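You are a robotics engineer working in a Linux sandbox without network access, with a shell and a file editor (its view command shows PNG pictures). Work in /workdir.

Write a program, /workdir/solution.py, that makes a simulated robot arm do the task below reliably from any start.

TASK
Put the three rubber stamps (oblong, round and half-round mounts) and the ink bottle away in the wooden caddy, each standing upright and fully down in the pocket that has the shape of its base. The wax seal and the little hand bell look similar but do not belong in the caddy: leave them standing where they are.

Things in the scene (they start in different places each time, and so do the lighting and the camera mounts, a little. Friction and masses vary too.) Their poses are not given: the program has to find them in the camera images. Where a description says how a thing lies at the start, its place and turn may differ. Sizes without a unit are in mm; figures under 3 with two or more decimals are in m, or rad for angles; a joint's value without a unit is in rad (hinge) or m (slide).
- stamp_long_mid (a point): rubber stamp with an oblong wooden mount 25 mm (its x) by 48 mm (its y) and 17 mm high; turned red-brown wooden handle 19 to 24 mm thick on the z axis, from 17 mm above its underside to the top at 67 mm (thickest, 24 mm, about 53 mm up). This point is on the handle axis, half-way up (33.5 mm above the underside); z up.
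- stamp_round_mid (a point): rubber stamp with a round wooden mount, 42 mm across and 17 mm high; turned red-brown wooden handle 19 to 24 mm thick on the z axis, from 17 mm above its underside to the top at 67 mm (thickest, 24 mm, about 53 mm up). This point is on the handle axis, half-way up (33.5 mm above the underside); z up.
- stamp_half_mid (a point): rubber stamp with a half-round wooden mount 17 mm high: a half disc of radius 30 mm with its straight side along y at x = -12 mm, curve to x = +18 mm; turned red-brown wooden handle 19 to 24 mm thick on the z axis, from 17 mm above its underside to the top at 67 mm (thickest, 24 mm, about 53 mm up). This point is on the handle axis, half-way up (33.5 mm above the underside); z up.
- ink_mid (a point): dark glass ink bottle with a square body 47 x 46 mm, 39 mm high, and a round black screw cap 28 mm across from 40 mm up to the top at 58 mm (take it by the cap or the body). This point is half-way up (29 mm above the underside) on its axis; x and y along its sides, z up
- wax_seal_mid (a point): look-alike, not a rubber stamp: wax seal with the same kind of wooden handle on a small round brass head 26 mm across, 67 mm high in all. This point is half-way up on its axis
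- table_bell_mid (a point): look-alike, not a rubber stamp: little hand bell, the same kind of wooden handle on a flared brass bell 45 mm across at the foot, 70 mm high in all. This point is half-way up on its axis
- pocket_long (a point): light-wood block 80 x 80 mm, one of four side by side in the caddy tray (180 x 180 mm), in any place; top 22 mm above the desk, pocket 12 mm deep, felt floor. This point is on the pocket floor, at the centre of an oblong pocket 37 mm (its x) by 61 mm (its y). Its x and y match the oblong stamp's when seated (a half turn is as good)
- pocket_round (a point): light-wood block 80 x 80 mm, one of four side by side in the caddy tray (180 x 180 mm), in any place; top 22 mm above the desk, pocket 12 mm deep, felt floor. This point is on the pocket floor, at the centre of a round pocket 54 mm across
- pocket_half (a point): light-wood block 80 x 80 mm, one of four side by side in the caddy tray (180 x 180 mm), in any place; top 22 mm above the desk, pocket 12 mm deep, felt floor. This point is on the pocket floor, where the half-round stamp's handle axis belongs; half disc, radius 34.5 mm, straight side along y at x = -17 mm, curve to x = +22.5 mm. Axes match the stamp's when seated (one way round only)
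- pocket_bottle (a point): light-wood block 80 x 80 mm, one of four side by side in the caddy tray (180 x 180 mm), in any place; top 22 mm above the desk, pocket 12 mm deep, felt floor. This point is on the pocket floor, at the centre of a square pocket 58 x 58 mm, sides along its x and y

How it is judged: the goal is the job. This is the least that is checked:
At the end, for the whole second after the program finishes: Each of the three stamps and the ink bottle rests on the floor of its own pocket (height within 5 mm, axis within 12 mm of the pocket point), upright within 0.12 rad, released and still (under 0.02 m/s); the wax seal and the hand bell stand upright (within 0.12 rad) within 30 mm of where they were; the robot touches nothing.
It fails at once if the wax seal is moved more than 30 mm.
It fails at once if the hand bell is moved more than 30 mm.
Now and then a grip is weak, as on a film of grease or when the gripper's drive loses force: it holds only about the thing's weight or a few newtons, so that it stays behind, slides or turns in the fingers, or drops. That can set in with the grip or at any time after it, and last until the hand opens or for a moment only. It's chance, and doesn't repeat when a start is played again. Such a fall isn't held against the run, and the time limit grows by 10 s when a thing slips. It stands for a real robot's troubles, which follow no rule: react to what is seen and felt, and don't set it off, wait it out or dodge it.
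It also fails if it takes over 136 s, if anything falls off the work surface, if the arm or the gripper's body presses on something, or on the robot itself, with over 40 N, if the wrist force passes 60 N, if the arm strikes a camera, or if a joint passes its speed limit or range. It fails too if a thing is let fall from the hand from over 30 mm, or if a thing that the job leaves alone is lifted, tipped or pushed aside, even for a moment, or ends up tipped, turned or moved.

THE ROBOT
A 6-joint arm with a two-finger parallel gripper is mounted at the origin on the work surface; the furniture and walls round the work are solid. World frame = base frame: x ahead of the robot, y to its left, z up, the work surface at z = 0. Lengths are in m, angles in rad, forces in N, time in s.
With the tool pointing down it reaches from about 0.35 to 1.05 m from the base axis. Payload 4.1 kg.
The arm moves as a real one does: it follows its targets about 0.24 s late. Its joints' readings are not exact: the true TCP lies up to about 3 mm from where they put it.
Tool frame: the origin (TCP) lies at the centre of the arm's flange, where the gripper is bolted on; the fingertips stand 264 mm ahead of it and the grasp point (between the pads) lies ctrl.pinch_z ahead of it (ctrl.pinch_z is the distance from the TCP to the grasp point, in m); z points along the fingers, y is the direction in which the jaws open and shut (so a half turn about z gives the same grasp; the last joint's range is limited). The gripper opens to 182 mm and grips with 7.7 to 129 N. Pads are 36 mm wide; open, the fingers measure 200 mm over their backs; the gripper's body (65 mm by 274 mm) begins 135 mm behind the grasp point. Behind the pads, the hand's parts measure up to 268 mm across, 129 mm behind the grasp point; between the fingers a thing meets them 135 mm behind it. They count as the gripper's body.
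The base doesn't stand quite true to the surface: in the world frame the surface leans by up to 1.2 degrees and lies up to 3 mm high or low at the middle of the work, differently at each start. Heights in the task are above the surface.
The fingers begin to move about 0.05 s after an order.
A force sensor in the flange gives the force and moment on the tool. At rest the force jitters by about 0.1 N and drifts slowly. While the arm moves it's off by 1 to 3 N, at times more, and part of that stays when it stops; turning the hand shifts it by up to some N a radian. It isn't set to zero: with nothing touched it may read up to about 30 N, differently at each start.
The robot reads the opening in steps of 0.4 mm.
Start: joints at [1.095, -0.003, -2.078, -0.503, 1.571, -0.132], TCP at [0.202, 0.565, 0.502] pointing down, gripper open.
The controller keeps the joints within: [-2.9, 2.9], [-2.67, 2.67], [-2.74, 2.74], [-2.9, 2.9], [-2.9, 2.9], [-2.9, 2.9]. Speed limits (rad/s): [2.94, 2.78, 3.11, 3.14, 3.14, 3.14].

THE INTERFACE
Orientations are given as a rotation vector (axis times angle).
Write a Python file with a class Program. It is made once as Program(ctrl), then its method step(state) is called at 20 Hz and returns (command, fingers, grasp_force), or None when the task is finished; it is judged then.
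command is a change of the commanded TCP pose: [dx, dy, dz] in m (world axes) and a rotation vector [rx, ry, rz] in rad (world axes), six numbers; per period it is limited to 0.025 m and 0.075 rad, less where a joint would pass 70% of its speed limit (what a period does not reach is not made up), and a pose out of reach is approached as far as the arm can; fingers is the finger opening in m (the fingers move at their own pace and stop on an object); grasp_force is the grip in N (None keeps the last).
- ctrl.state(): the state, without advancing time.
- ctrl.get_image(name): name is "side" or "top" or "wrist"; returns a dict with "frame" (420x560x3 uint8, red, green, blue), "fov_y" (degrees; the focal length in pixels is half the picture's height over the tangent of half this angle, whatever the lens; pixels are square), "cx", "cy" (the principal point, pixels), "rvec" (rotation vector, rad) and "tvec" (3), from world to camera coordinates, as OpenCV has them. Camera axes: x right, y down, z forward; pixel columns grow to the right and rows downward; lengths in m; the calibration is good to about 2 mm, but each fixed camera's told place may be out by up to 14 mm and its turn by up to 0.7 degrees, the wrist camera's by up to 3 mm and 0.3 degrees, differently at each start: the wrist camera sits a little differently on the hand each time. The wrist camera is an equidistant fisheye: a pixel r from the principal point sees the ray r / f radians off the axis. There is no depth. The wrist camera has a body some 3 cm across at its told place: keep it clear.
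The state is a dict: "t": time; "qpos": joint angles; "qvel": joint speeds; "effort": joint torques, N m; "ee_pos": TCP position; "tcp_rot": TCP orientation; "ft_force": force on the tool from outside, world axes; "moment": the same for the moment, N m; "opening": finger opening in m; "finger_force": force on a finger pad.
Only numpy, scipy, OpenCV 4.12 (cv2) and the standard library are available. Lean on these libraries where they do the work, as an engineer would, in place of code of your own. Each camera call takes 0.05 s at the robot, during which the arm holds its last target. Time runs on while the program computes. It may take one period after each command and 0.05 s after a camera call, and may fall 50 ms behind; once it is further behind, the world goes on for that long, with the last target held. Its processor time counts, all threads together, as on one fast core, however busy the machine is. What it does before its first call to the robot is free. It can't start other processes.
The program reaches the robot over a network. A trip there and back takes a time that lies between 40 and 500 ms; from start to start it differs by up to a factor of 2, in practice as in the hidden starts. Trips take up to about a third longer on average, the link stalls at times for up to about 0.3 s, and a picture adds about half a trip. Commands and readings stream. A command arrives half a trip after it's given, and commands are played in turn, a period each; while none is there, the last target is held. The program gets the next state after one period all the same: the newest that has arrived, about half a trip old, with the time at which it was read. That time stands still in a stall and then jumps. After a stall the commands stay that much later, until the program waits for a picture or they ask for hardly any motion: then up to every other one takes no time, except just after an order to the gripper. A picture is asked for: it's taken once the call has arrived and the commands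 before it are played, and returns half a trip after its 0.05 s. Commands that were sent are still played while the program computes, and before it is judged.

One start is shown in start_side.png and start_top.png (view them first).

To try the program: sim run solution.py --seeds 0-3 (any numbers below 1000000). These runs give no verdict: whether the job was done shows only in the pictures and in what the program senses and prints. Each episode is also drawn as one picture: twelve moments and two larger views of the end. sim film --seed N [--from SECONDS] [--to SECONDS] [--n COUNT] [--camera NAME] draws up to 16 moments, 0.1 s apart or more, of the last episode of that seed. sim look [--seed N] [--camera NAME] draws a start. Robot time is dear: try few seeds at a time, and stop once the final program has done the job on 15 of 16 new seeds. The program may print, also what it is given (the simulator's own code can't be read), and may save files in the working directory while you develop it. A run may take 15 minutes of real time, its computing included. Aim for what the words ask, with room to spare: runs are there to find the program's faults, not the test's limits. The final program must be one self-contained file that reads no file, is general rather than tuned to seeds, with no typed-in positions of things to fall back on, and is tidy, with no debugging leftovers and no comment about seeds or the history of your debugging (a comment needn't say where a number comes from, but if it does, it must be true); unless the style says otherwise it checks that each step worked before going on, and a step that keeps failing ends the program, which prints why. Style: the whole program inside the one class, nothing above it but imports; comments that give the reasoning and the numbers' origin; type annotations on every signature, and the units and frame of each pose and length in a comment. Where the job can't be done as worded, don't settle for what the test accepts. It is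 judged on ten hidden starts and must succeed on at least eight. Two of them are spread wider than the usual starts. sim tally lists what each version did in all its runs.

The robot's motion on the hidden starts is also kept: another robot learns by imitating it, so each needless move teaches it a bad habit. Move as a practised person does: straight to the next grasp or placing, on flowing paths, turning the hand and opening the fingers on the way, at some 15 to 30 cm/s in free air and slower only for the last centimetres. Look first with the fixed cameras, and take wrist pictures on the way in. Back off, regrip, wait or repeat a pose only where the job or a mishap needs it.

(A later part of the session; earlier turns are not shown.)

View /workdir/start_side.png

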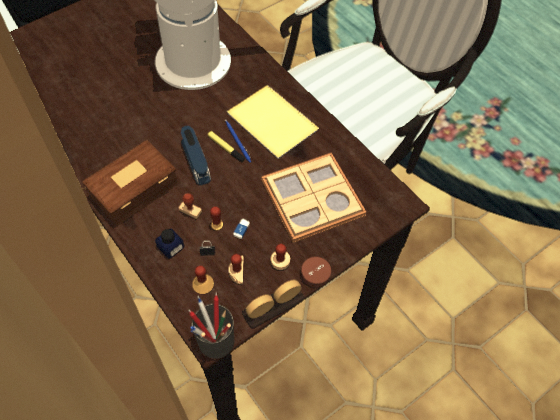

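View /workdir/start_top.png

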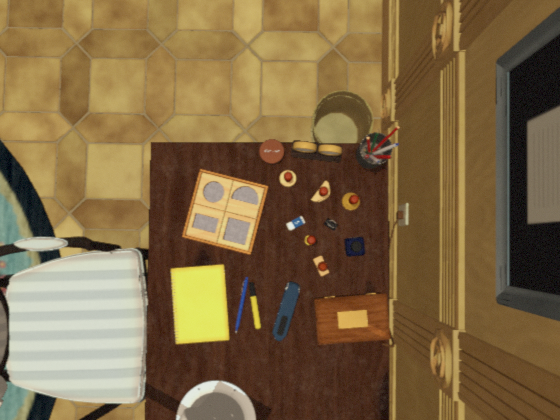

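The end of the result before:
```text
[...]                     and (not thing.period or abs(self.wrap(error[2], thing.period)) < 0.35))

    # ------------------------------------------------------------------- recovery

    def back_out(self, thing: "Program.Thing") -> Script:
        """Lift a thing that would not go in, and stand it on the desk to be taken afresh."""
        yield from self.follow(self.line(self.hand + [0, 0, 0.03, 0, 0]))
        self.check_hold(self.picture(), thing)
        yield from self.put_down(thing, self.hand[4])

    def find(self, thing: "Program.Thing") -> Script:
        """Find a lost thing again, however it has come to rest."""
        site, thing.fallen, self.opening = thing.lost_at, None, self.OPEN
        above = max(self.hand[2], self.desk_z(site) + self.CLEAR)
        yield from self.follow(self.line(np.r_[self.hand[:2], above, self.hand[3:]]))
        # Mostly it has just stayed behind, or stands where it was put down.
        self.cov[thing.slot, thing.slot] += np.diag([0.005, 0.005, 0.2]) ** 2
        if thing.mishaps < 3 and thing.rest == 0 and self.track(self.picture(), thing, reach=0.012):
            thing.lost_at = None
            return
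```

```bash
cd /workdir && cp solution.py sol_with_debug.py; sed -n 330,700p solution.py; awk 'length>120{print FILENAME":"NR": "length}' solution.py
```

```bash
cd /workdir && sed -n 700,905p solution.py
```

```text

        # Otherwise take two pictures from above the pens, far enough apart to give its height.
        around = np.linspace(0, 2 * np.pi, 16, endpoint=False)
        for distance in (0.12, 0.2, 0.28):
            hands = np.array([[site[0] + distance * np.cos(a), site[1] + distance * np.sin(a),
                               self.desk_z(site) + 0.2, self.hand[3] + turn, 0]
                              for a in around for turn in np.arange(-4, 5) * np.pi / 6])
            # The camera sees what lies ahead along tool x; the gripper's body hides the rest.
            ahead = np.sum((site - hands[:, :2]) * np.c_[np.cos(hands[:, 3]), np.sin(hands[:, 3])], axis=1)
            cost = self.crowding(thing, hands) + 100 * np.maximum(0.75 * distance - ahead, 0)
            views = []
            for keep_off in (0.0, 0.12):
                way = np.linalg.norm(hands[:, :2] - self.hand[:2], axis=1)
                goal = hands[np.argmin(cost + way + np.abs(hands[:, 3] - self.hand[3])
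                                       + 100 * np.maximum(keep_off - way, 0))]
                yield from self.follow(self.route(goal, goal[2], arrival=0.1))
                views.append(self.picture_of_fallen())
                self.track(views[-1], self.caddy)
            pose = self.search(views, thing)
            if pose is not None:
                break
        else:
            raise self.Failure(f"the {thing.name} cannot be found again")
        thing.lost_at = None
        if pose[2, 2] < np.cos(0.12):
            thing.fallen, self.fallen_views = pose, views
            return
        # Upright, it stands on the desk, on the caddy's blocks, in a pocket, or on something else.
        height = pose[2, 3] - self.desk_z(pose[:2, 3])
        levels = np.array([self.FLOOR, self.RIM] if self.off_caddy(pose[:3, 3]) < 0 else [0.0, max(height, 0.012)])
        thing.rest = levels[np.argmin(np.abs(levels - height))]
        self.forget(thing.slot, np.r_[pose[:2, 3], np.arctan2(pose[1, 0], pose[0, 0])], [0.003, 0.003, 0.1])
        self.track(views[-1], thing, reach=0.005)

    def search(self, views: list["Program.View"], thing: "Program.Thing") -> np.ndarray | None:
        """World pose of a thing in any attitude from two wrist views, or None if it is not in both."""
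        # Its blob: a handle's centre is 46 mm up the axis, that of the bottle's glass 20 mm.
        colour, size, centre = ("glass", 0.055, 0.020) if thing is self.bottle else ("red", 0.03, 0.046)
        rays = []
        for view in views:
            unexplained = cv2.dilate(self.cover(view), np.ones((5, 5))) < -0.5
            scale = view.matrix[0, 0] / view.pose[2, 3]     # pixels per m on the desk
            pixels = self.peaks(view.maps[colour] * unexplained, size * scale, 12, least=0.12)
            rays.append(list(zip(self.on_desk(view, pixels, 0.0), self.on_desk(view, pixels, 0.1))))
        middles = []
        for (low_a, high_a), (low_b, high_b) in product(*rays):
            gap, closing = low_a - low_b, (high_a - low_a) - (high_b - low_b)
            share = np.clip(-gap @ closing / (closing @ closing), 0.1, 0.8)
            if np.linalg.norm(gap + share * closing) < 0.01:
                xy = (low_a + low_b + share * (high_a - low_a + high_b - low_b)) / 2
                middles.append(np.r_[xy, self.desk_z(xy) + 0.1 * share])
        middles.sort(key=lambda middle: np.linalg.norm(middle[:2] - thing.lost_at))

        # The caddy is wooden too, so there that colour counts neither for a mount nor against it.
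        fair = [replace(view, maps=view.maps | {"wood": np.where(self.caddy_mask(view), 0.4, view.maps["wood"])})
                for view in views]

        def score(pose: np.ndarray) -> float:
            return sum(self.evidence(view, thing.solids, pose) for view in fair)

        attitudes = Rotation.from_euler("ZYZ", [
            (heading, tilt, spin) for tilt, count in ((0, 1), (0.35, 7), (0.8, 12), (1.25, 16), (1.7, 18), (2.15, 14))
            for heading in np.linspace(0, 2 * np.pi, count, endpoint=False)
            for spin in np.arange(0, max(thing.period, 0.1), np.pi / (4 if tilt else 8))]).as_rotvec()
        found = []
        for middle in middles[:4]:
            guesses = [self.frame(middle, turn) @ self.frame([0, 0, -centre]) for turn in attitudes]
            for guess in sorted(guesses, key=score)[-8:]:
                pose, quality = self.refit(views, thing, guess, np.array([0.01, 0.01, 0.01, 0.4, 0.4, 0.4]))
                # It lies on the desk, or at most as high as the caddy's blocks.
                if quality > 0.45 and score(pose) > 0 and -0.012 < self.ground_gap(thing, pose) < 0.03:
                    found.append((quality * score(pose), pose))
            self.last_found = sorted((round(f[0]), round(float(np.arccos(f[1][2, 2])), 2)) for f in found)
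        return max(found, key=lambda fit: fit[0], default=(0, None))[1]

    def off_caddy(self, point: np.ndarray) -> float:
        """How far (m) a world point lies outside the caddy's 180 mm square; negative over it."""
        return np.abs(self.apply(np.linalg.inv(self.pose_of(self.caddy)), point)[:2]).max() - 0.09

    def ground_gap(self, thing: "Program.Thing", pose: np.ndarray) -> float:
        """Height (m) above the desk of a thing's lowest point, at a world pose."""
        return min(self.apply(pose, solid.points)[:, 2].min() for solid in thing.solids) - self.desk_z(pose[:2, 3])

    def stand_up(self, thing: "Program.Thing") -> Script:
        """Grip a tilted or lying thing with the jaws across its axis, and tip it upright."""
        axis = thing.fallen[:3, 2]
        tilt, heading = np.arccos(axis[2]), np.arctan2(axis[1], axis[0])
        # The grip point is `height` m up the axis. A bottle on its side is too heavy for its cap.
        by_body = thing is self.bottle and tilt > 1.0
        height, width = (0.028, 0.047) if by_body else (0.053, 0.028 if thing is self.bottle else 0.024)

        def grasp(yaw: float, lean: float, back: float = 0.0) -> np.ndarray:
            """Hand pose leaning `lean` rad toward the thing's top, tips 2.5 mm up, drawn `back` m."""
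            point, gap = self.apply(thing.fallen, np.array([0, 0, height])), self.ground_gap(thing, thing.fallen)
            if gap < 0.007:                                 # it is on the desk, whose height is known better
                point[2], gap = point[2] - gap, 0.0
            room = point[2] - self.desk_z(point) - (self.RIM if self.off_caddy(point) < 0.02 else gap) - 0.0025
            # The point lies `deep` behind the tips and `inside` the lower edge of the 36 mm pads.
            deep = min(0.014 if thing is not self.bottle else 0.007, room / (np.cos(lean) + np.sin(lean)))
            inside = min(0.018, (room - deep * np.cos(lean)) / max(np.sin(lean), 1e-3))
            side = np.sign(np.cos(yaw - heading))
            hand = np.r_[point, yaw, -side * lean]
            hand[:3] = self.apply(self.hand_frame(hand), np.array([-side * (0.018 - inside), 0, deep - back]))
            return hand

        # The more the hand leans now, the less it must lean the other way to stand the thing up.
        # It can lean 1.1 rad that way, and a thing let go within 0.3 rad of upright rocks onto its
        # base (the oblong mount topples at about 0.5), so at most 1.4 rad of tilt may be left.
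        self.opening = width + 0.018
        choices = list(product(self.hand[3] + self.wrap(heading - self.hand[3], np.pi) + np.pi * np.arange(-1, 2),
                               np.linspace(0, min(tilt, 0.7), 8)))
        cramped = np.maximum(*(self.crowding(thing, np.array([grasp(*choice, back) for choice in choices]), self.opening)
                               for back in (0.0, 0.06)))
        best = np.argmin(2 * cramped + [0.3 * abs(yaw - self.hand[3]) - 2 * lean + 3 * (tilt - lean > 1.4)
                                        for yaw, lean in choices])
        if cramped[best] > 6:
            raise self.Failure(f"the {thing.name} has fallen where the hand has no room to take it")
        yaw, lean = choices[best]
        ready = grasp(yaw, lean, 0.06)
        yield from self.follow(self.route(ready, self.desk_z(ready) + self.CLEAR + 0.03))
        pose, quality = self.refit([*self.fallen_views, self.picture_of_fallen()], thing, thing.fallen,
                                   np.array([0.004, 0.004, 0.004, 0.1, 0.1, 0.1]))
        if quality < 0.4:
            raise self.Mishap(thing, "has moved since it was found")
        thing.fallen = pose
        # Creep in: the arm runs on for 0.35 s after a touch, and the fingers hardly give.
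        yield from self.follow(self.line(grasp(yaw, lean, 0.03), 0.08, arrival=0.015), wait=False)
        met = yield from self.follow(self.line(grasp(yaw, lean), 0.012), feel=0.06)
        if met is not None and met > 0.005:
            raise self.Mishap(thing, "was met too soon by the fingers")
        yield from self.close(thing, width, 2.5 * self.GRIP)        # firmly, so that it cannot swing
        thing.held, thing.fallen, self.load = np.linalg.inv(self.felt_frame()) @ pose, None, thing

        if tilt - lean <= 1.4:
            yield from self.put_down(thing, np.sign(np.cos(yaw - heading)) * min(tilt - lean, 1.1))
        else:
            self.count(self.Mishap(thing, "lies too cramped to be stood up from there"))
            yield from self.put_down(thing, self.hand[4], lying=True)

    def put_down(self, thing: "Program.Thing", pitch: float, lying: bool = False) -> Script:
        """Set the gripped thing on a bare part of the desk, with the hand at `pitch` (rad).

        The place is to suit the next grasp too: a leaning one if the thing is left `lying`.
        """
        others = np.array([self.pose_of(other)[:2, 3] for other in self.things.values() if other is not thing])
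        sites = self.on_desk(self.overview, self.bare, 0.0)
        sites = sites[(cdist(sites, others).min(1) > 0.075) & (np.linalg.norm(sites, axis=1) > self.INNER)]
        if len(sites) == 0:
            raise self.Failure(f"there is no room to put the {thing.name} down")
        points = np.vstack([self.apply(thing.held, solid.points) for solid in thing.solids])    # tip frame
        hands = []
        for yaw in self.hand[3] + np.arange(-15, 16) * np.pi / 10:
            hanging = self.apply(self.hand_frame(np.r_[0, 0, 0, yaw, pitch]), points)
            hands.append(np.c_[sites - hanging[:, :2].mean(0), self.desk_z(sites) - hanging[:, 2].min(),
                               np.full((len(sites), 2), [yaw, pitch])])
        hands = np.vstack(hands)
        later = np.c_[hands[:, :4], np.full(len(hands), -0.6 * np.sign(thing.held[0, 2]) * lying)]
        cost = (2 * sum(self.crowding(thing, poses, max(self.OPEN, self.width + 0.022)) for poses in (hands, later))
                + 2 * np.linalg.norm(hands[:, :2] - self.hand[:2], axis=1) + 0.3 * np.abs(hands[:, 3] - self.hand[3]))
        goal = hands[np.argmin(cost)]
        yield from self.follow(self.route(goal + [0, 0, 0.012, 0, 0], goal[2] + self.CLEAR + 0.02), feel=0.03)
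        self.force = self.GRIP                              # so that it gives when it meets the desk
        yield from self.follow(self.line(goal, 0.02, arrival=0.012), feel=0.03)
        pose = self.felt_frame() @ thing.held
        yield from self.release()
        thing.rest, thing.lost_at = 0.0, pose[:2, 3]
        self.forget(thing.slot, np.r_[pose[:2, 3], np.arctan2(pose[1, 0], pose[0, 0])], [0.003, 0.003, 0.1])
        # Rising takes the thing out between the open fingers; then the hand turns upright over it.
        yield from self.follow(self.line(self.hand + [0, 0, 0.065, 0, 0]), wait=False)
        yield from self.follow(self.line(np.r_[pose[:2, 3], self.desk_z(goal) + self.CLEAR + 0.02, goal[3], 0]))

    # --------------------------------------------------------------- arm and fingers

    def follow(self, plan: np.ndarray, aim: Callable[[], np.ndarray] | None = None,
               looks: dict[int, Callable[[], None]] | None = None, feel: float = 0.0, wait: bool = True) -> Script:
        """Play a plan of hand poses, and if `wait`, let the arm arrive.

        The `looks` run at their indices, and the plan's end is then bent to what `aim` gives.
        Within `feel` m of the end it stops on contact and returns the fingertips' height (m)
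        over the goal; otherwise it returns None.
        """
        offset, old, new, since = np.zeros(5), np.zeros(5), np.zeros(5), 0
        forces, retried = [], False
        # A correction is to be complete 40 mm before the end, where the fingers reach a knob.
        low = int(np.argmax(np.linalg.norm(plan[:, :3] - plan[-1, :3], axis=1) < 0.04))
        for i in range(len(plan) + 80 * wait):
            try:
                if looks and i in looks:
                    looks[i]()
                    if aim is not None:
                        old, new, since = offset, aim() - plan[-1], i
                if self.load is not None and self.state["opening"] < self.width - 0.004:
                    mishap = self.Mishap(self.load, "slipped out of the fingers", self.felt_frame()[:2, 3])
                    self.let_go()                           # shut fingers might come down on top of it
                    raise mishap
            except self.Mishap:
                yield from self.brake(plan[i:] + offset)
                raise
            offset = old + (new - old) * self.ease((i + 1 - since) / np.clip(low - since, 4, 16))
            error = self.felt_frame()[:3, 3] - (plan[-1] + new)[:3]
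            # The sensor's zero wanders by up to 3 N in motion, so contact is a rise over its recent past.
            forces.append(self.state["ft_force"][2])
            if np.linalg.norm(error) < feel and i > 4 and forces[-1] - np.median(forces[-10:-2]) > 6:
                self.hand = np.r_[self.hand[:2], self.felt_frame()[2, 3], self.hand[3:]]
                yield
                return error[2]
            if i >= len(plan) and np.linalg.norm(error) < 0.0025:
                return None
            if i >= len(plan) + 25 and not retried and np.abs(self.state["qvel"]).max() < 0.02:
                # The controller drops what exceeds a joint's speed; send the missing part again.
                retried, self.sent = True, self.frame(self.state["ee_pos"], self.state["tcp_rot"])
                start = np.r_[self.felt_frame()[:3, 3], self.hand[3:]]
                for share in np.linspace(0.1, 1, 10):
                    self.hand = start + share * (plan[-1] + new - start)
                    yield
            self.hand = plan[min(i, len(plan) - 1)] + offset
            yield
        if wait and np.linalg.norm(error) > 0.005:
            raise self.Failure(f"the arm stays {1000 * np.linalg.norm(error):.0f} mm from where it is sent")
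        return None

    def brake(self, plan: np.ndarray) -> Script:
        """Come smoothly to rest along what is left of a plan, without going any lower."""
        path = np.vstack([self.hand, plan])
        path[:, 2] = np.maximum(path[:, 2], self.hand[2])
        for at in np.cumsum([0.8, 0.6, 0.4, 0.2]):
            self.hand = np.array([np.interp(at, np.arange(len(path)), axis) for axis in path.T])
            yield

    def close(self, thing: "Program.Thing", width: float, force: float) -> Script:
        """Shut the fingers with `force` N, and check that they stop at about `width` m."""
        self.opening, self.force = 0.0, force
        for _ in range(30):
            yield
            if self.state["finger_force"] > 0.7 * force or self.state["opening"] < width - 0.006:
                break
        self.width = self.state["opening"]
        if abs(self.width - width) > 0.006:
            self.opening = self.width + 0.025
            raise self.Mishap(thing, "is not between the fingers")

    def let_go(self) -> None:
        """Order the fingers open and note that the hand is empty."""
        self.opening, self.force = max(self.OPEN, self.width + 0.022), self.GRIP
        self.load.held = self.load = None

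    def release(self) -> Script:
        """Let go, and wait until the fingers are seen to part."""
        self.let_go()
        for _ in range(40):
            yield
            if self.state["opening"] > self.width + 0.002:
                return
        raise self.Failure("the fingers do not open")

    # ------------------------------------------------------------------- planning

    def crowding(self, thing: "Program.Thing", hands: np.ndarray, opening: float = OPEN) -> np.ndarray:
        """For each hand pose at the thing, how badly it is cramped, in rad of turning worth avoiding it.

        The fingers are `opening` m apart. Touching something costs 4.
        """
        turns = Rotation.from_euler("ZXY", np.c_[hands[:, 3], np.full(len(hands), np.pi), hands[:, 4]]).as_matrix()

        def gap(points: np.ndarray) -> np.ndarray:
            """Least distance (m; negative inside) from world points to the hand."""
            local = np.abs((points @ turns - hands[:, None, :3] @ turns)[None] + [[[[0, 0, 0.07]]], [[[0, 0, 0.25]]]])
            # Half sizes (m, tip frame) of two boxes: the open fingers, and the body with the wrist.
            beyond = local - [[[[0.018, opening / 2 + 0.01, 0.07]]], [[[0.033, 0.137, 0.109]]]]
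            return (np.linalg.norm(np.maximum(beyond, 0), axis=3) + np.minimum(beyond.max(3), 0)).min((0, 2), initial=1)

        def column(xy: np.ndarray, heights: tuple[float, ...]) -> np.ndarray:
            return np.vstack([np.c_[xy, self.desk_z(xy) + height] for height in heights])

        # Clutter is taken as 50 mm high. Only what is within the hand's reach needs checking.
        near = np.vstack([self.apply(self.pose_of(other), solid.points[::3]) for other in self.things.values()
                          if other is not thing for solid in other.solids]
                         + [column(self.on_desk(self.overview, self.clutter, 0.02), (0.02, 0.05))])
        reach = 0.07 + 0.3 * np.abs(hands[:, 4]).max()
        near = near[cdist(near[:, :2], hands[::7, :2]).min(1) < reach]
        # Most pens end 150 mm up (triangulated). The odd pencil is longer, so a wider berth is worth a little.
        cup = self.on_desk(self.overview, self.pen_cup, 0.08)
        near = np.vstack([near, column(cup + self.arc(0.035)[::2], (0.05, 0.1, 0.15))])
        pens = column(cup, (0.185,))
        wall = (hands[:, 1] - 0.033 * np.abs(turns[:, 1, 0]) - 0.137 * np.abs(turns[:, 1, 1])
                - 0.36 * np.maximum(turns[:, 1, 2], 0) - self.WALL_Y)

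        # The arm, fitted to its joint readings: joint 5 is 316 mm behind the tips, 223 mm out from
        # joint 4 at right angles to the fingers, and 79 mm left of the arm's plane. Joint 4 must
        # stay 176 mm from the shoulder (at z = 312 mm), and off the desk and the arm's column.
        wrist = hands[:, :3] - 0.316 * turns[:, :, 2]
        radius = np.hypot(wrist[:, 0], wrist[:, 1])
        slope = np.arctan2(-np.sum(turns[:, :2, 2] * wrist[:, :2], axis=1) / radius, -turns[:, 2, 2])
        out = np.sqrt(np.maximum(radius ** 2 - 0.079 ** 2, 0)) - 0.223 * np.cos(slope)
        up = wrist[:, 2] + 0.223 * np.sin(slope)
        arm = np.minimum.reduce([np.hypot(out, up - 0.312) - 0.186, up - 0.22, out - 0.15])
        # The last joint stands at the arm's heading less the yaw, and has 2.9 rad each way.
        heading = np.arctan2(wrist[:, 1], wrist[:, 0]) - 0.079 / radius
        last = 2.7 - 0.3 * np.abs(hands[:, 4]) - np.abs(heading - hands[:, 3])
        shortfalls = [(250, 0.016 - gap(near)), (60, 0.085 - gap(pens)), (200, -wall), (300, -arm), (100, -last)]
        return sum(weight * np.maximum(shortfall, 0) for weight, shortfall in shortfalls)

    def choose_turns(self, thing: "Program.Thing") -> tuple[float, float, float]:
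        """The hand's yaw for taking, its yaw for placing, and its pitch (rad): little turning, and room."""
        spot, seat = self.mean[thing.slot], self.seat_spot(thing)
        # Handles and cap are round, so any yaw grips them; only the turn on the way is prescribed.
        yaws = self.hand[3] + np.arange(-70, 71) * np.pi / 36
        if thing.period:
            turns = self.wrap(seat[2] - spot[2], thing.period) + thing.period * np.arange(-2, 3)
        else:
            turns = np.arange(-6, 7) * np.pi / 12
        places = [self.standing(where, rest + self.grip_height(thing))[:3, 3]       # of the fingertips
                  for where, rest in ((spot, thing.rest), (seat, self.FLOOR))]
        options = []
        # Nearer the base than the upright hand can get, a slight lean keeps the wrist further out.
        for pitch in (0.0,) if np.hypot(*spot[:2]) > self.INNER else (-0.15, 0.0, 0.15):
            taking, placing = (
                self.crowding(thing, np.c_[np.tile(tips, (len(yaws), 1)), yaws, np.full(len(yaws), pitch)])
                for tips in places)
            cost = ((taking + 0.7 * np.abs(yaws - self.hand[3]))[:, None] + np.abs(turns) + abs(pitch)
                    + np.interp(yaws[:, None] + turns, yaws, placing, left=1e3, right=1e3))
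            i, j = np.unravel_index(np.argmin(cost), cost.shape)
            options.append((cost[i, j], yaws[i], yaws[i] + turns[j], pitch))
        return min(options)[1:]

    def route(self, goal: np.ndarray, height: float, bend: float = 0.0, arrival: float = 0.035) -> np.ndarray:
        """Hand poses, one per period, from here to the goal: up, across at world z `height` (m), down.

        The corners are rounded and the turn is made on the way. `bend` (m) bows the path to its left.
        """
        start, u = self.hand, np.linspace(0, 1, 40)
        span = goal[:2] - start[:2]
        length = max(np.linalg.norm(span), 1e-6)
        ends = np.array([start[2], goal[2]])
        high = np.maximum(height, ends)                     # world z over the start and over the goal
        # Parabolic corners up to 45 mm high and 70 mm long have the hand within 10 mm of full
        # height by the time it has gone the 20 mm to the closest neighbour.
        rise, run = np.minimum(high - ends, 0.045), min(0.07 / length, 0.5)
        across = np.r_[0 * u, run * u ** 2, run + (1 - 2 * run) * u, 1 - run * (1 - u) ** 2, 1 + 0 * u]
        below = np.r_[np.linspace(high[0] - ends[0], rise[0], 40), rise[0] * (1 - u) ** 2, 0 * u,
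                      rise[1] * u ** 2, np.linspace(rise[1], high[1] - ends[1], 40)]
        bow = bend * np.sin(np.pi * across)[:, None] * [-span[1], span[0]] / length
        level = high[0] + (high[1] - high[0]) * self.ease(across)
        # Rising from rest, joint friction swings the hand some 7 mm inward (measured); lead against that.
        risen = np.maximum.accumulate(below[0] - below)
        lead = np.outer(0.006 * (1 - np.exp(-risen / 0.008)) * (1 - self.ease(across)), start[:2] / np.hypot(*start[:2]))
        path = np.c_[start[:2] + across[:, None] * span + bow + lead, level - below]
        distance = np.r_[0, np.cumsum(np.linalg.norm(np.diff(path, axis=0), axis=1) + 1e-7)]
        share = np.clip((distance - distance[40]) / (distance[159] - distance[40]), 0, 1)
        share = (share + self.ease(share)) / 2
        return self.timed(np.c_[path, start[3:] + share[:, None] * (goal[3:] - start[3:])], self.SPEED, arrival)

    def line(self, goal: np.ndarray, speed: float = SPEED, arrival: float = 0.035) -> np.ndarray:
        """Hand poses, one per period, straight from here to the goal."""
        return self.timed(np.array([self.hand, goal]), speed, arrival)

    def timed(self, path: np.ndarray, speed: float, arrival: float) -> np.ndarray:
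        """Resample a path of hand poses to one per period, at up to `speed`, ending at `arrival` (m/s)."""
        # Turns count as lengths: yaw such that top speed is top turn rate, pitch by the arc of the
        # wrist, 0.4 m behind the tips.
        weights = np.array([1, 1, 1, self.SPEED / self.TURN_RATE, 0.4])
        distance = np.r_[0, np.cumsum(np.linalg.norm(np.diff(path, axis=0) * weights, axis=1) + 1e-7)]
        s = np.linspace(0, distance[-1], 200)
        path = np.stack([np.interp(s, distance, axis) for axis in path.T], 1)
        direction = gaussian_filter1d(np.gradient(path[:, :3], s, axis=0), 2, axis=0, mode="nearest")
        curvature = np.linalg.norm(np.gradient(direction, s, axis=0), axis=1) + 1e-6
        limit = np.minimum(np.sqrt(self.ACCELERATION / curvature), arrival + 4 * (s[-1] - s)).clip(0, speed)
        limit[0] = 0.01
        # The squared speed may change by twice the acceleration per length, going either way.
        gain = 2 * self.ACCELERATION * s
        squared = np.minimum(np.minimum.accumulate(limit ** 2 - gain) + gain,
solution.py:441: 121
solution.py:675: 121
solution.py:856: 124
solution.py:1024: 127
```

```text
        squared = np.minimum(np.minimum.accumulate(limit ** 2 - gain) + gain,
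                             np.minimum.accumulate((limit ** 2 + gain)[::-1])[::-1] - gain)
        pace = np.sqrt(np.maximum(squared, 1e-4))
        clock = np.r_[0, np.cumsum(2 * np.diff(s) / (pace[1:] + pace[:-1]))]
        ticks = np.linspace(0, clock[-1], int(np.ceil(clock[-1] / self.PERIOD)) + 1)[1:]
        return np.stack([np.interp(ticks, clock, axis) for axis in path.T], 1)

    @staticmethod
    def ease(share: Any) -> Any:
        """Smooth step from 0 to 1."""
        share = np.clip(share, 0, 1)
        return share * share * (3 - 2 * share)

    # ------------------------------------------------------------------- the survey

    def survey(self, view: "Program.View") -> None:
        """Find the desk, the caddy, the six things, the pen cup and the clutter in the top picture."""
        scale = view.matrix[0, 0] / view.pose[2, 3]         # pixels per m on the desk
        self.find_caddy(view, scale)
        # Things and their glare cut the desk's brown into pieces: take the large ones and the caddy.
        brown = cv2.morphologyEx(np.uint8(cv2.blur(view.maps["desk"], (5, 5)) > 0.6), cv2.MORPH_OPEN, np.ones((9, 9)))
        pieces = cv2.findContours(brown, cv2.RETR_EXTERNAL, cv2.CHAIN_APPROX_SIMPLE)[0]
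        largest = max(map(cv2.contourArea, pieces))
        border = np.vstack([piece for piece in pieces if cv2.contourArea(piece) > 0.15 * largest]
                           + [cv2.findNonZero(self.caddy_mask(view))])
        desk = cv2.fillConvexPoly(np.zeros_like(brown), cv2.convexHull(border), 1)
        # Things near the edge lean out over it in the picture, the tall pen cup most.
        on_top, near_top = (cv2.dilate(desk, np.ones((n, n))) for n in (21, 51))

        # The pen cup is the large dark grey patch with red in it; its pens are not knobs.
        black, red = (cv2.GaussianBlur(view.maps[c] * near_top, (0, 0), 0.022 * scale) for c in ("black", "red"))
        self.pen_cup = cv2.minMaxLoc(black * np.minimum(red, black / 4))[3]     # pixel
        knobs = self.peaks(view.maps["red"] * on_top, 0.024 * scale, 9)
        knobs = self.on_desk(view, knobs[np.linalg.norm(knobs - self.pen_cup, axis=1) > 0.05 * scale], 0.05)
        handled = [thing for thing in self.things.values() if thing is not self.bottle]
        if len(knobs) < len(handled):
            raise self.Failure("the top picture does not show the five wooden handles")

        def best_fit(thing: "Program.Thing", xy: np.ndarray) -> tuple[float, float, float, float]:
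            """The evidence for a thing at world x, y (m), and the spot with the yaw that gives most."""
            return max((self.evidence(view, thing.solids, self.standing(np.r_[xy, yaw])), *xy, yaw)
                       for yaw in np.arange(0, max(thing.period, 0.1), np.pi / 12))

        # Each handled thing is tried at each knob; the names are then shared out as fits best.
        fits = np.array([[best_fit(thing, xy) for xy in knobs] for thing in handled])
        for i, j in zip(*linear_sum_assignment(fits[:, :, 0], maximize=True)):
            self.forget(handled[i].slot, fits[i, j, 1:], [0.05, 0.05, 0.3])
        if not self.track(view, self.caddy, reach=0.008):
            raise self.Failure("the caddy is not recognised in the top picture")
        unsure = [thing for thing in handled if not self.track(view, thing, reach=0.008)]
        # The stapler and a pen are blue too, but long. The other blue patches are tried in turn.
        _, labels, boxes, _ = cv2.connectedComponentsWithStats(np.uint8(view.maps["glass"] > 0.3))
        short = boxes[:, 2:4].max(1)[labels] < 0.115 * scale
        glass = self.on_desk(view, self.peaks(view.maps["blue"] * on_top * short, 0.06 * scale, 4), 0.03)
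        for fit in sorted((best_fit(self.bottle, xy) for xy in glass), reverse=True):
            self.forget(self.bottle.slot, fit[1:], [0.05, 0.05, 0.3])
            if self.track(view, self.bottle, reach=0.008):
                break
        else:
            unsure.append(self.bottle)
        for thing in unsure:                                # left to the wrist camera to find
            thing.lost_at = np.median(knobs, axis=0)

        # Whatever else is not desk-coloured is clutter. Its outlines, and places on bare desk
        # 45 mm from it, are kept as pixels, since the camera's error is learnt only later.
        things = cv2.dilate(np.uint8(self.cover(view) > -0.5), np.ones((7, 7)))
        other = np.uint8((view.maps["desk"] < 0.5) | (view.maps["red"] > 0.5)) * desk * (1 - things)
        other = cv2.morphologyEx(other, cv2.MORPH_OPEN, np.ones((3, 3)))
        room = cv2.distanceTransform(desk * (1 - other), cv2.DIST_L2, 3)
        self.bare = 8 * np.argwhere(room[::8, ::8] > 0.045 * scale)[:, ::-1]
        other *= 1 - cv2.dilate(self.caddy_mask(view), np.ones((7, 7)))
        self.clutter = np.vstack(cv2.findContours(other, cv2.RETR_LIST, cv2.CHAIN_APPROX_NONE)[0])[::3, 0]
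        self.overview = view

    def find_caddy(self, view: "Program.View", scale: float) -> None:
        """Find the caddy as four felt patches in a square, and which pocket lies in which block.

        `scale` is the picture's pixels per m on the desk.
        """
        framed = cv2.blur(view.maps["light"] * (1 - view.maps["grey"]), (int(0.09 * scale),) * 2) > 0.3
        patches = self.on_desk(view, self.peaks(view.maps["grey"] * framed, 0.05 * scale, 16), self.RIM)
        square = self.PITCH * np.sqrt([1, 1, 1, 1, 2, 2])
        fits = [(np.abs(np.sort(pdist(four)) - square).max(), np.array(four)) for four in combinations(patches, 4)]
        error, four = min(fits, key=lambda fit: fit[0], default=(1.0, None))
        if error > 0.025:                                   # m; the half disc is off its block's centre
            raise self.Failure("the caddy's four pockets are not in the top picture")
        self.desk_origin = four.mean(0)
        yaw = np.angle(-np.sum(((four - self.desk_origin) @ [1, 1j]) ** 4)) / 4
        self.forget(self.caddy.slot, np.r_[self.desk_origin, yaw], [0.05, 0.05, 0.2])

        def pocket(name: str, block: np.ndarray) -> "Program.Solid":
            points = self.prism(self.pocket_plans[name], 1000 * self.FLOOR, 1000 * self.RIM)
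            return self.Solid(self.apply(block, points), "grey", hollow=True)

        # Poses in the caddy's frame of the four blocks, each turned all four ways.
        blocks = [[self.frame(np.r_[centre, 0], [0, 0, quarter * np.pi / 2]) for quarter in range(4)]
                  for centre in self.PITCH / 2 * np.array([[1, 1], [1, -1], [-1, -1], [-1, 1]])]
        names = list(self.pocket_plans)
        scores = np.array([[[self.evidence(view, [pocket(name, block)], self.pose_of(self.caddy))
                             for block in turns] for turns in blocks] for name in names])
        for i, j in zip(*linear_sum_assignment(scores.max(2), maximize=True)):
            quarter = int(np.argmax(scores[i, j]))
            self.caddy.solids.append(pocket(names[i], blocks[j][quarter]))
            # The half disc's circle is centred in its block; the stamp's axis is 12 mm from there.
            axis = np.array([0.012 * (names[i] == "half-round stamp"), 0, 0])
            self.things[names[i]].seat = np.r_[self.apply(blocks[j][quarter], axis)[:2], quarter * np.pi / 2]

    @staticmethod
    def peaks(image: np.ndarray, size: float, count: int, least: float = 0.03) -> np.ndarray:
        """Pixels of the `count` strongest blobs about `size` pixels across and of contrast over `least`."""
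        blob = cv2.GaussianBlur(image, (0, 0), size / 3) - cv2.GaussianBlur(image, (0, 0), size / 1.5)
        top = cv2.dilate(blob, np.ones((int(size) | 1,) * 2))
        rows, columns = np.nonzero((blob == top) & (blob > least))
        return np.c_[columns, rows][np.argsort(-blob[rows, columns])[:count]]

    # --------------------------------------------------------- pictures and fitting

    def picture(self, camera: str = "wrist") -> "Program.View":
        """Take a picture."""
        return self.make_view(camera, self.ctrl.get_image(camera), self.state["opening"])

    def picture_of_fallen(self) -> "Program.View":
        """A wrist picture in which wood counts even when unlit, as the sides of a fallen mount are."""
        view = self.picture()
        view.maps["wood"] = np.maximum(view.maps["wood"], view.maps["shaded wood"])
        return view

    def make_view(self, camera: str, shot: dict, opening: float) -> "Program.View":
        """Turn a camera's answer into a view with soft maps of the colours that matter."""
        focal = shot["frame"].shape[0] / 2 / np.tan(np.radians(shot["fov_y"]) / 2)
        view = self.View(camera, np.linalg.inv(self.frame(shot["tvec"], shot["rvec"])),
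                         np.array([[focal, 0, shot["cx"]], [0, focal, shot["cy"]], [0, 0, 1]]), opening)
        image = (shot["frame"][:self.HAND_ROW] if camera == "wrist" else shot["frame"]).astype(np.float32)

        def ramp(values: np.ndarray, zero: float, one: float) -> np.ndarray:
            return np.clip((values - zero) / (one - zero), 0, 1)

        # Log ratios of the channels hardly change in the hand's shadow. Read off pictures: red over
        # green is 0.6 to 1.1 on handles, 0.4 on the desk and under 0.3 on light wood; green over
        # blue is 0.85 on brass, 0.35 on wood and desk, 0.05 on felt and under -0.15 on the glass.
        red, green, blue = cv2.split(cv2.log(cv2.GaussianBlur(image, (3, 3), 0.7) + 4))
        redness, yellowness = red - green, green - blue
        brown = (redness > 0.25) & (redness < 0.6) & (yellowness < 0.55) & (green < 4.5)
        light, flush = (channel - float(np.median(channel[::4, ::4][brown[::4, ::4]]))
                        for channel in (green, redness))                     # both against the desk
        is_light = ramp(light, 0.25, 0.85)
        is_red = ramp(flush + 0.12 * ramp(light, 0, 0.5), 0.08, 0.33)        # gloss pales the knobs
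        neutral = ramp(yellowness, 0.3, 0.12)
        pale, dark = is_light * (1 - is_red), 1 - is_light
        view.maps = {"red": is_red,
                     "light": ramp(light, 0.1, 0.6),
                     "brass": pale * ramp(yellowness, 0.4, 0.8),
                     "wood": pale * (1 - neutral) * ramp(yellowness, 0.95, 0.55),
                     "shaded wood": ramp(flush, -0.05, -0.15) * (1 - neutral) * ramp(yellowness, 0.95, 0.55),
                     "grey": neutral * ramp(light, -0.3, 0.1),
                     "blue": dark * ramp(yellowness, 0.06, -0.18) * ramp(redness, -0.45, -0.25),
                     "black": dark * ramp(yellowness, -0.18, 0.06) * ramp(redness, 0.3, 0.15) * ramp(yellowness, 0.45, 0.3),
                     # Glare can warm glass and cap by 0.3, so their outlines get wide ramps.
                     "glass": dark * ramp(yellowness, 0.25, -0.15),
                     "cap": dark * ramp(yellowness, -0.25, 0.15) * ramp(redness, 0.45, 0.25),
                     "desk": brown.astype(np.float32)}
        # Joint readings put each picture out by a little of its own, and differently from place to
        # place, so the caddy's spot is allowed to drift as well (m and rad).
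        self.forget(self.SHOT, np.zeros(6), [0.0005] * 3 + [0.001] * 3)
        self.cov[self.caddy.slot, self.caddy.slot] += np.diag([0.0003, 0.0003, 0.002]) ** 2
        if self.overview is not None:
            # Over the bright caddy, glare may wash colours out, but what is dark there is glass or handle.
            shade, warm = ramp(light, 1.0, 0.3) * self.caddy_mask(view), ramp(redness, 0.28, 0.4)
            view.maps["glass"] = np.maximum(view.maps["glass"], shade * (1 - warm))
            view.maps["red"] = np.maximum(is_red, shade * warm)
        return view

    def caddy_mask(self, view: "Program.View") -> np.ndarray:
        """Image that is 1 within the caddy's outline and 0 elsewhere."""
        pose = np.linalg.inv(self.camera_pose(view)) @ self.pose_of(self.caddy)
        blank = np.zeros(view.maps["red"].shape, np.uint8)
        return cv2.fillPoly(blank, [self.polygon(view, self.caddy.solids[0], pose)], 1)

    def forget(self, slot: slice, mean: Any, spread: Any) -> None:
        """Start a part of the filter's state afresh with these means and standard deviations."""
        self.mean[slot] = mean
        self.cov[slot, :] = self.cov[:, slot] = 0
        self.cov[slot, slot] = np.diag(np.square(spread))

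    def track(self, view: "Program.View", thing: "Program.Thing | None", reach: float | None = None) -> bool:
        """Fit a standing thing's outlines (None: the fingers') and update the filter.

        The search reaches `reach` m, or as far as the filter is unsure. Returns whether the
        picture bore the fit out; if it did not, the filter stays as it was.
        """
        solids = self.fingers(view.opening) if thing is None else thing.solids
        before, size = self.mean.copy(), len(self.mean)
        # Each solid may also look shifted (0.3 pixel) and grown or shrunk (0.7 pixel) by itself.
        prior = np.diag(np.r_[np.zeros(size), np.tile([0.3, 0.3, 0.7], len(solids)) ** -2.0])
        prior[:size, :size] = np.linalg.inv(self.cov)
        change = np.zeros(len(prior))
        for turn in range(3):
            pose, eye = self.hand_in(view) if thing is None else self.pose_of(thing), self.camera_pose(view)
            if turn < 2:
                cover = self.cover(view) if thing in (None, self.caddy) else self.cover(view, thing, pose)
            edges = [self.edge_points(view, solid, pose, cover) for solid in solids]
            points, _, normals, across = (np.vstack(part) for part in zip(*edges))
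            if len(points) < 15:
                self.mean = before
                return False
            # How far each outline point moves along its normal (pixels) with each unknown.
```

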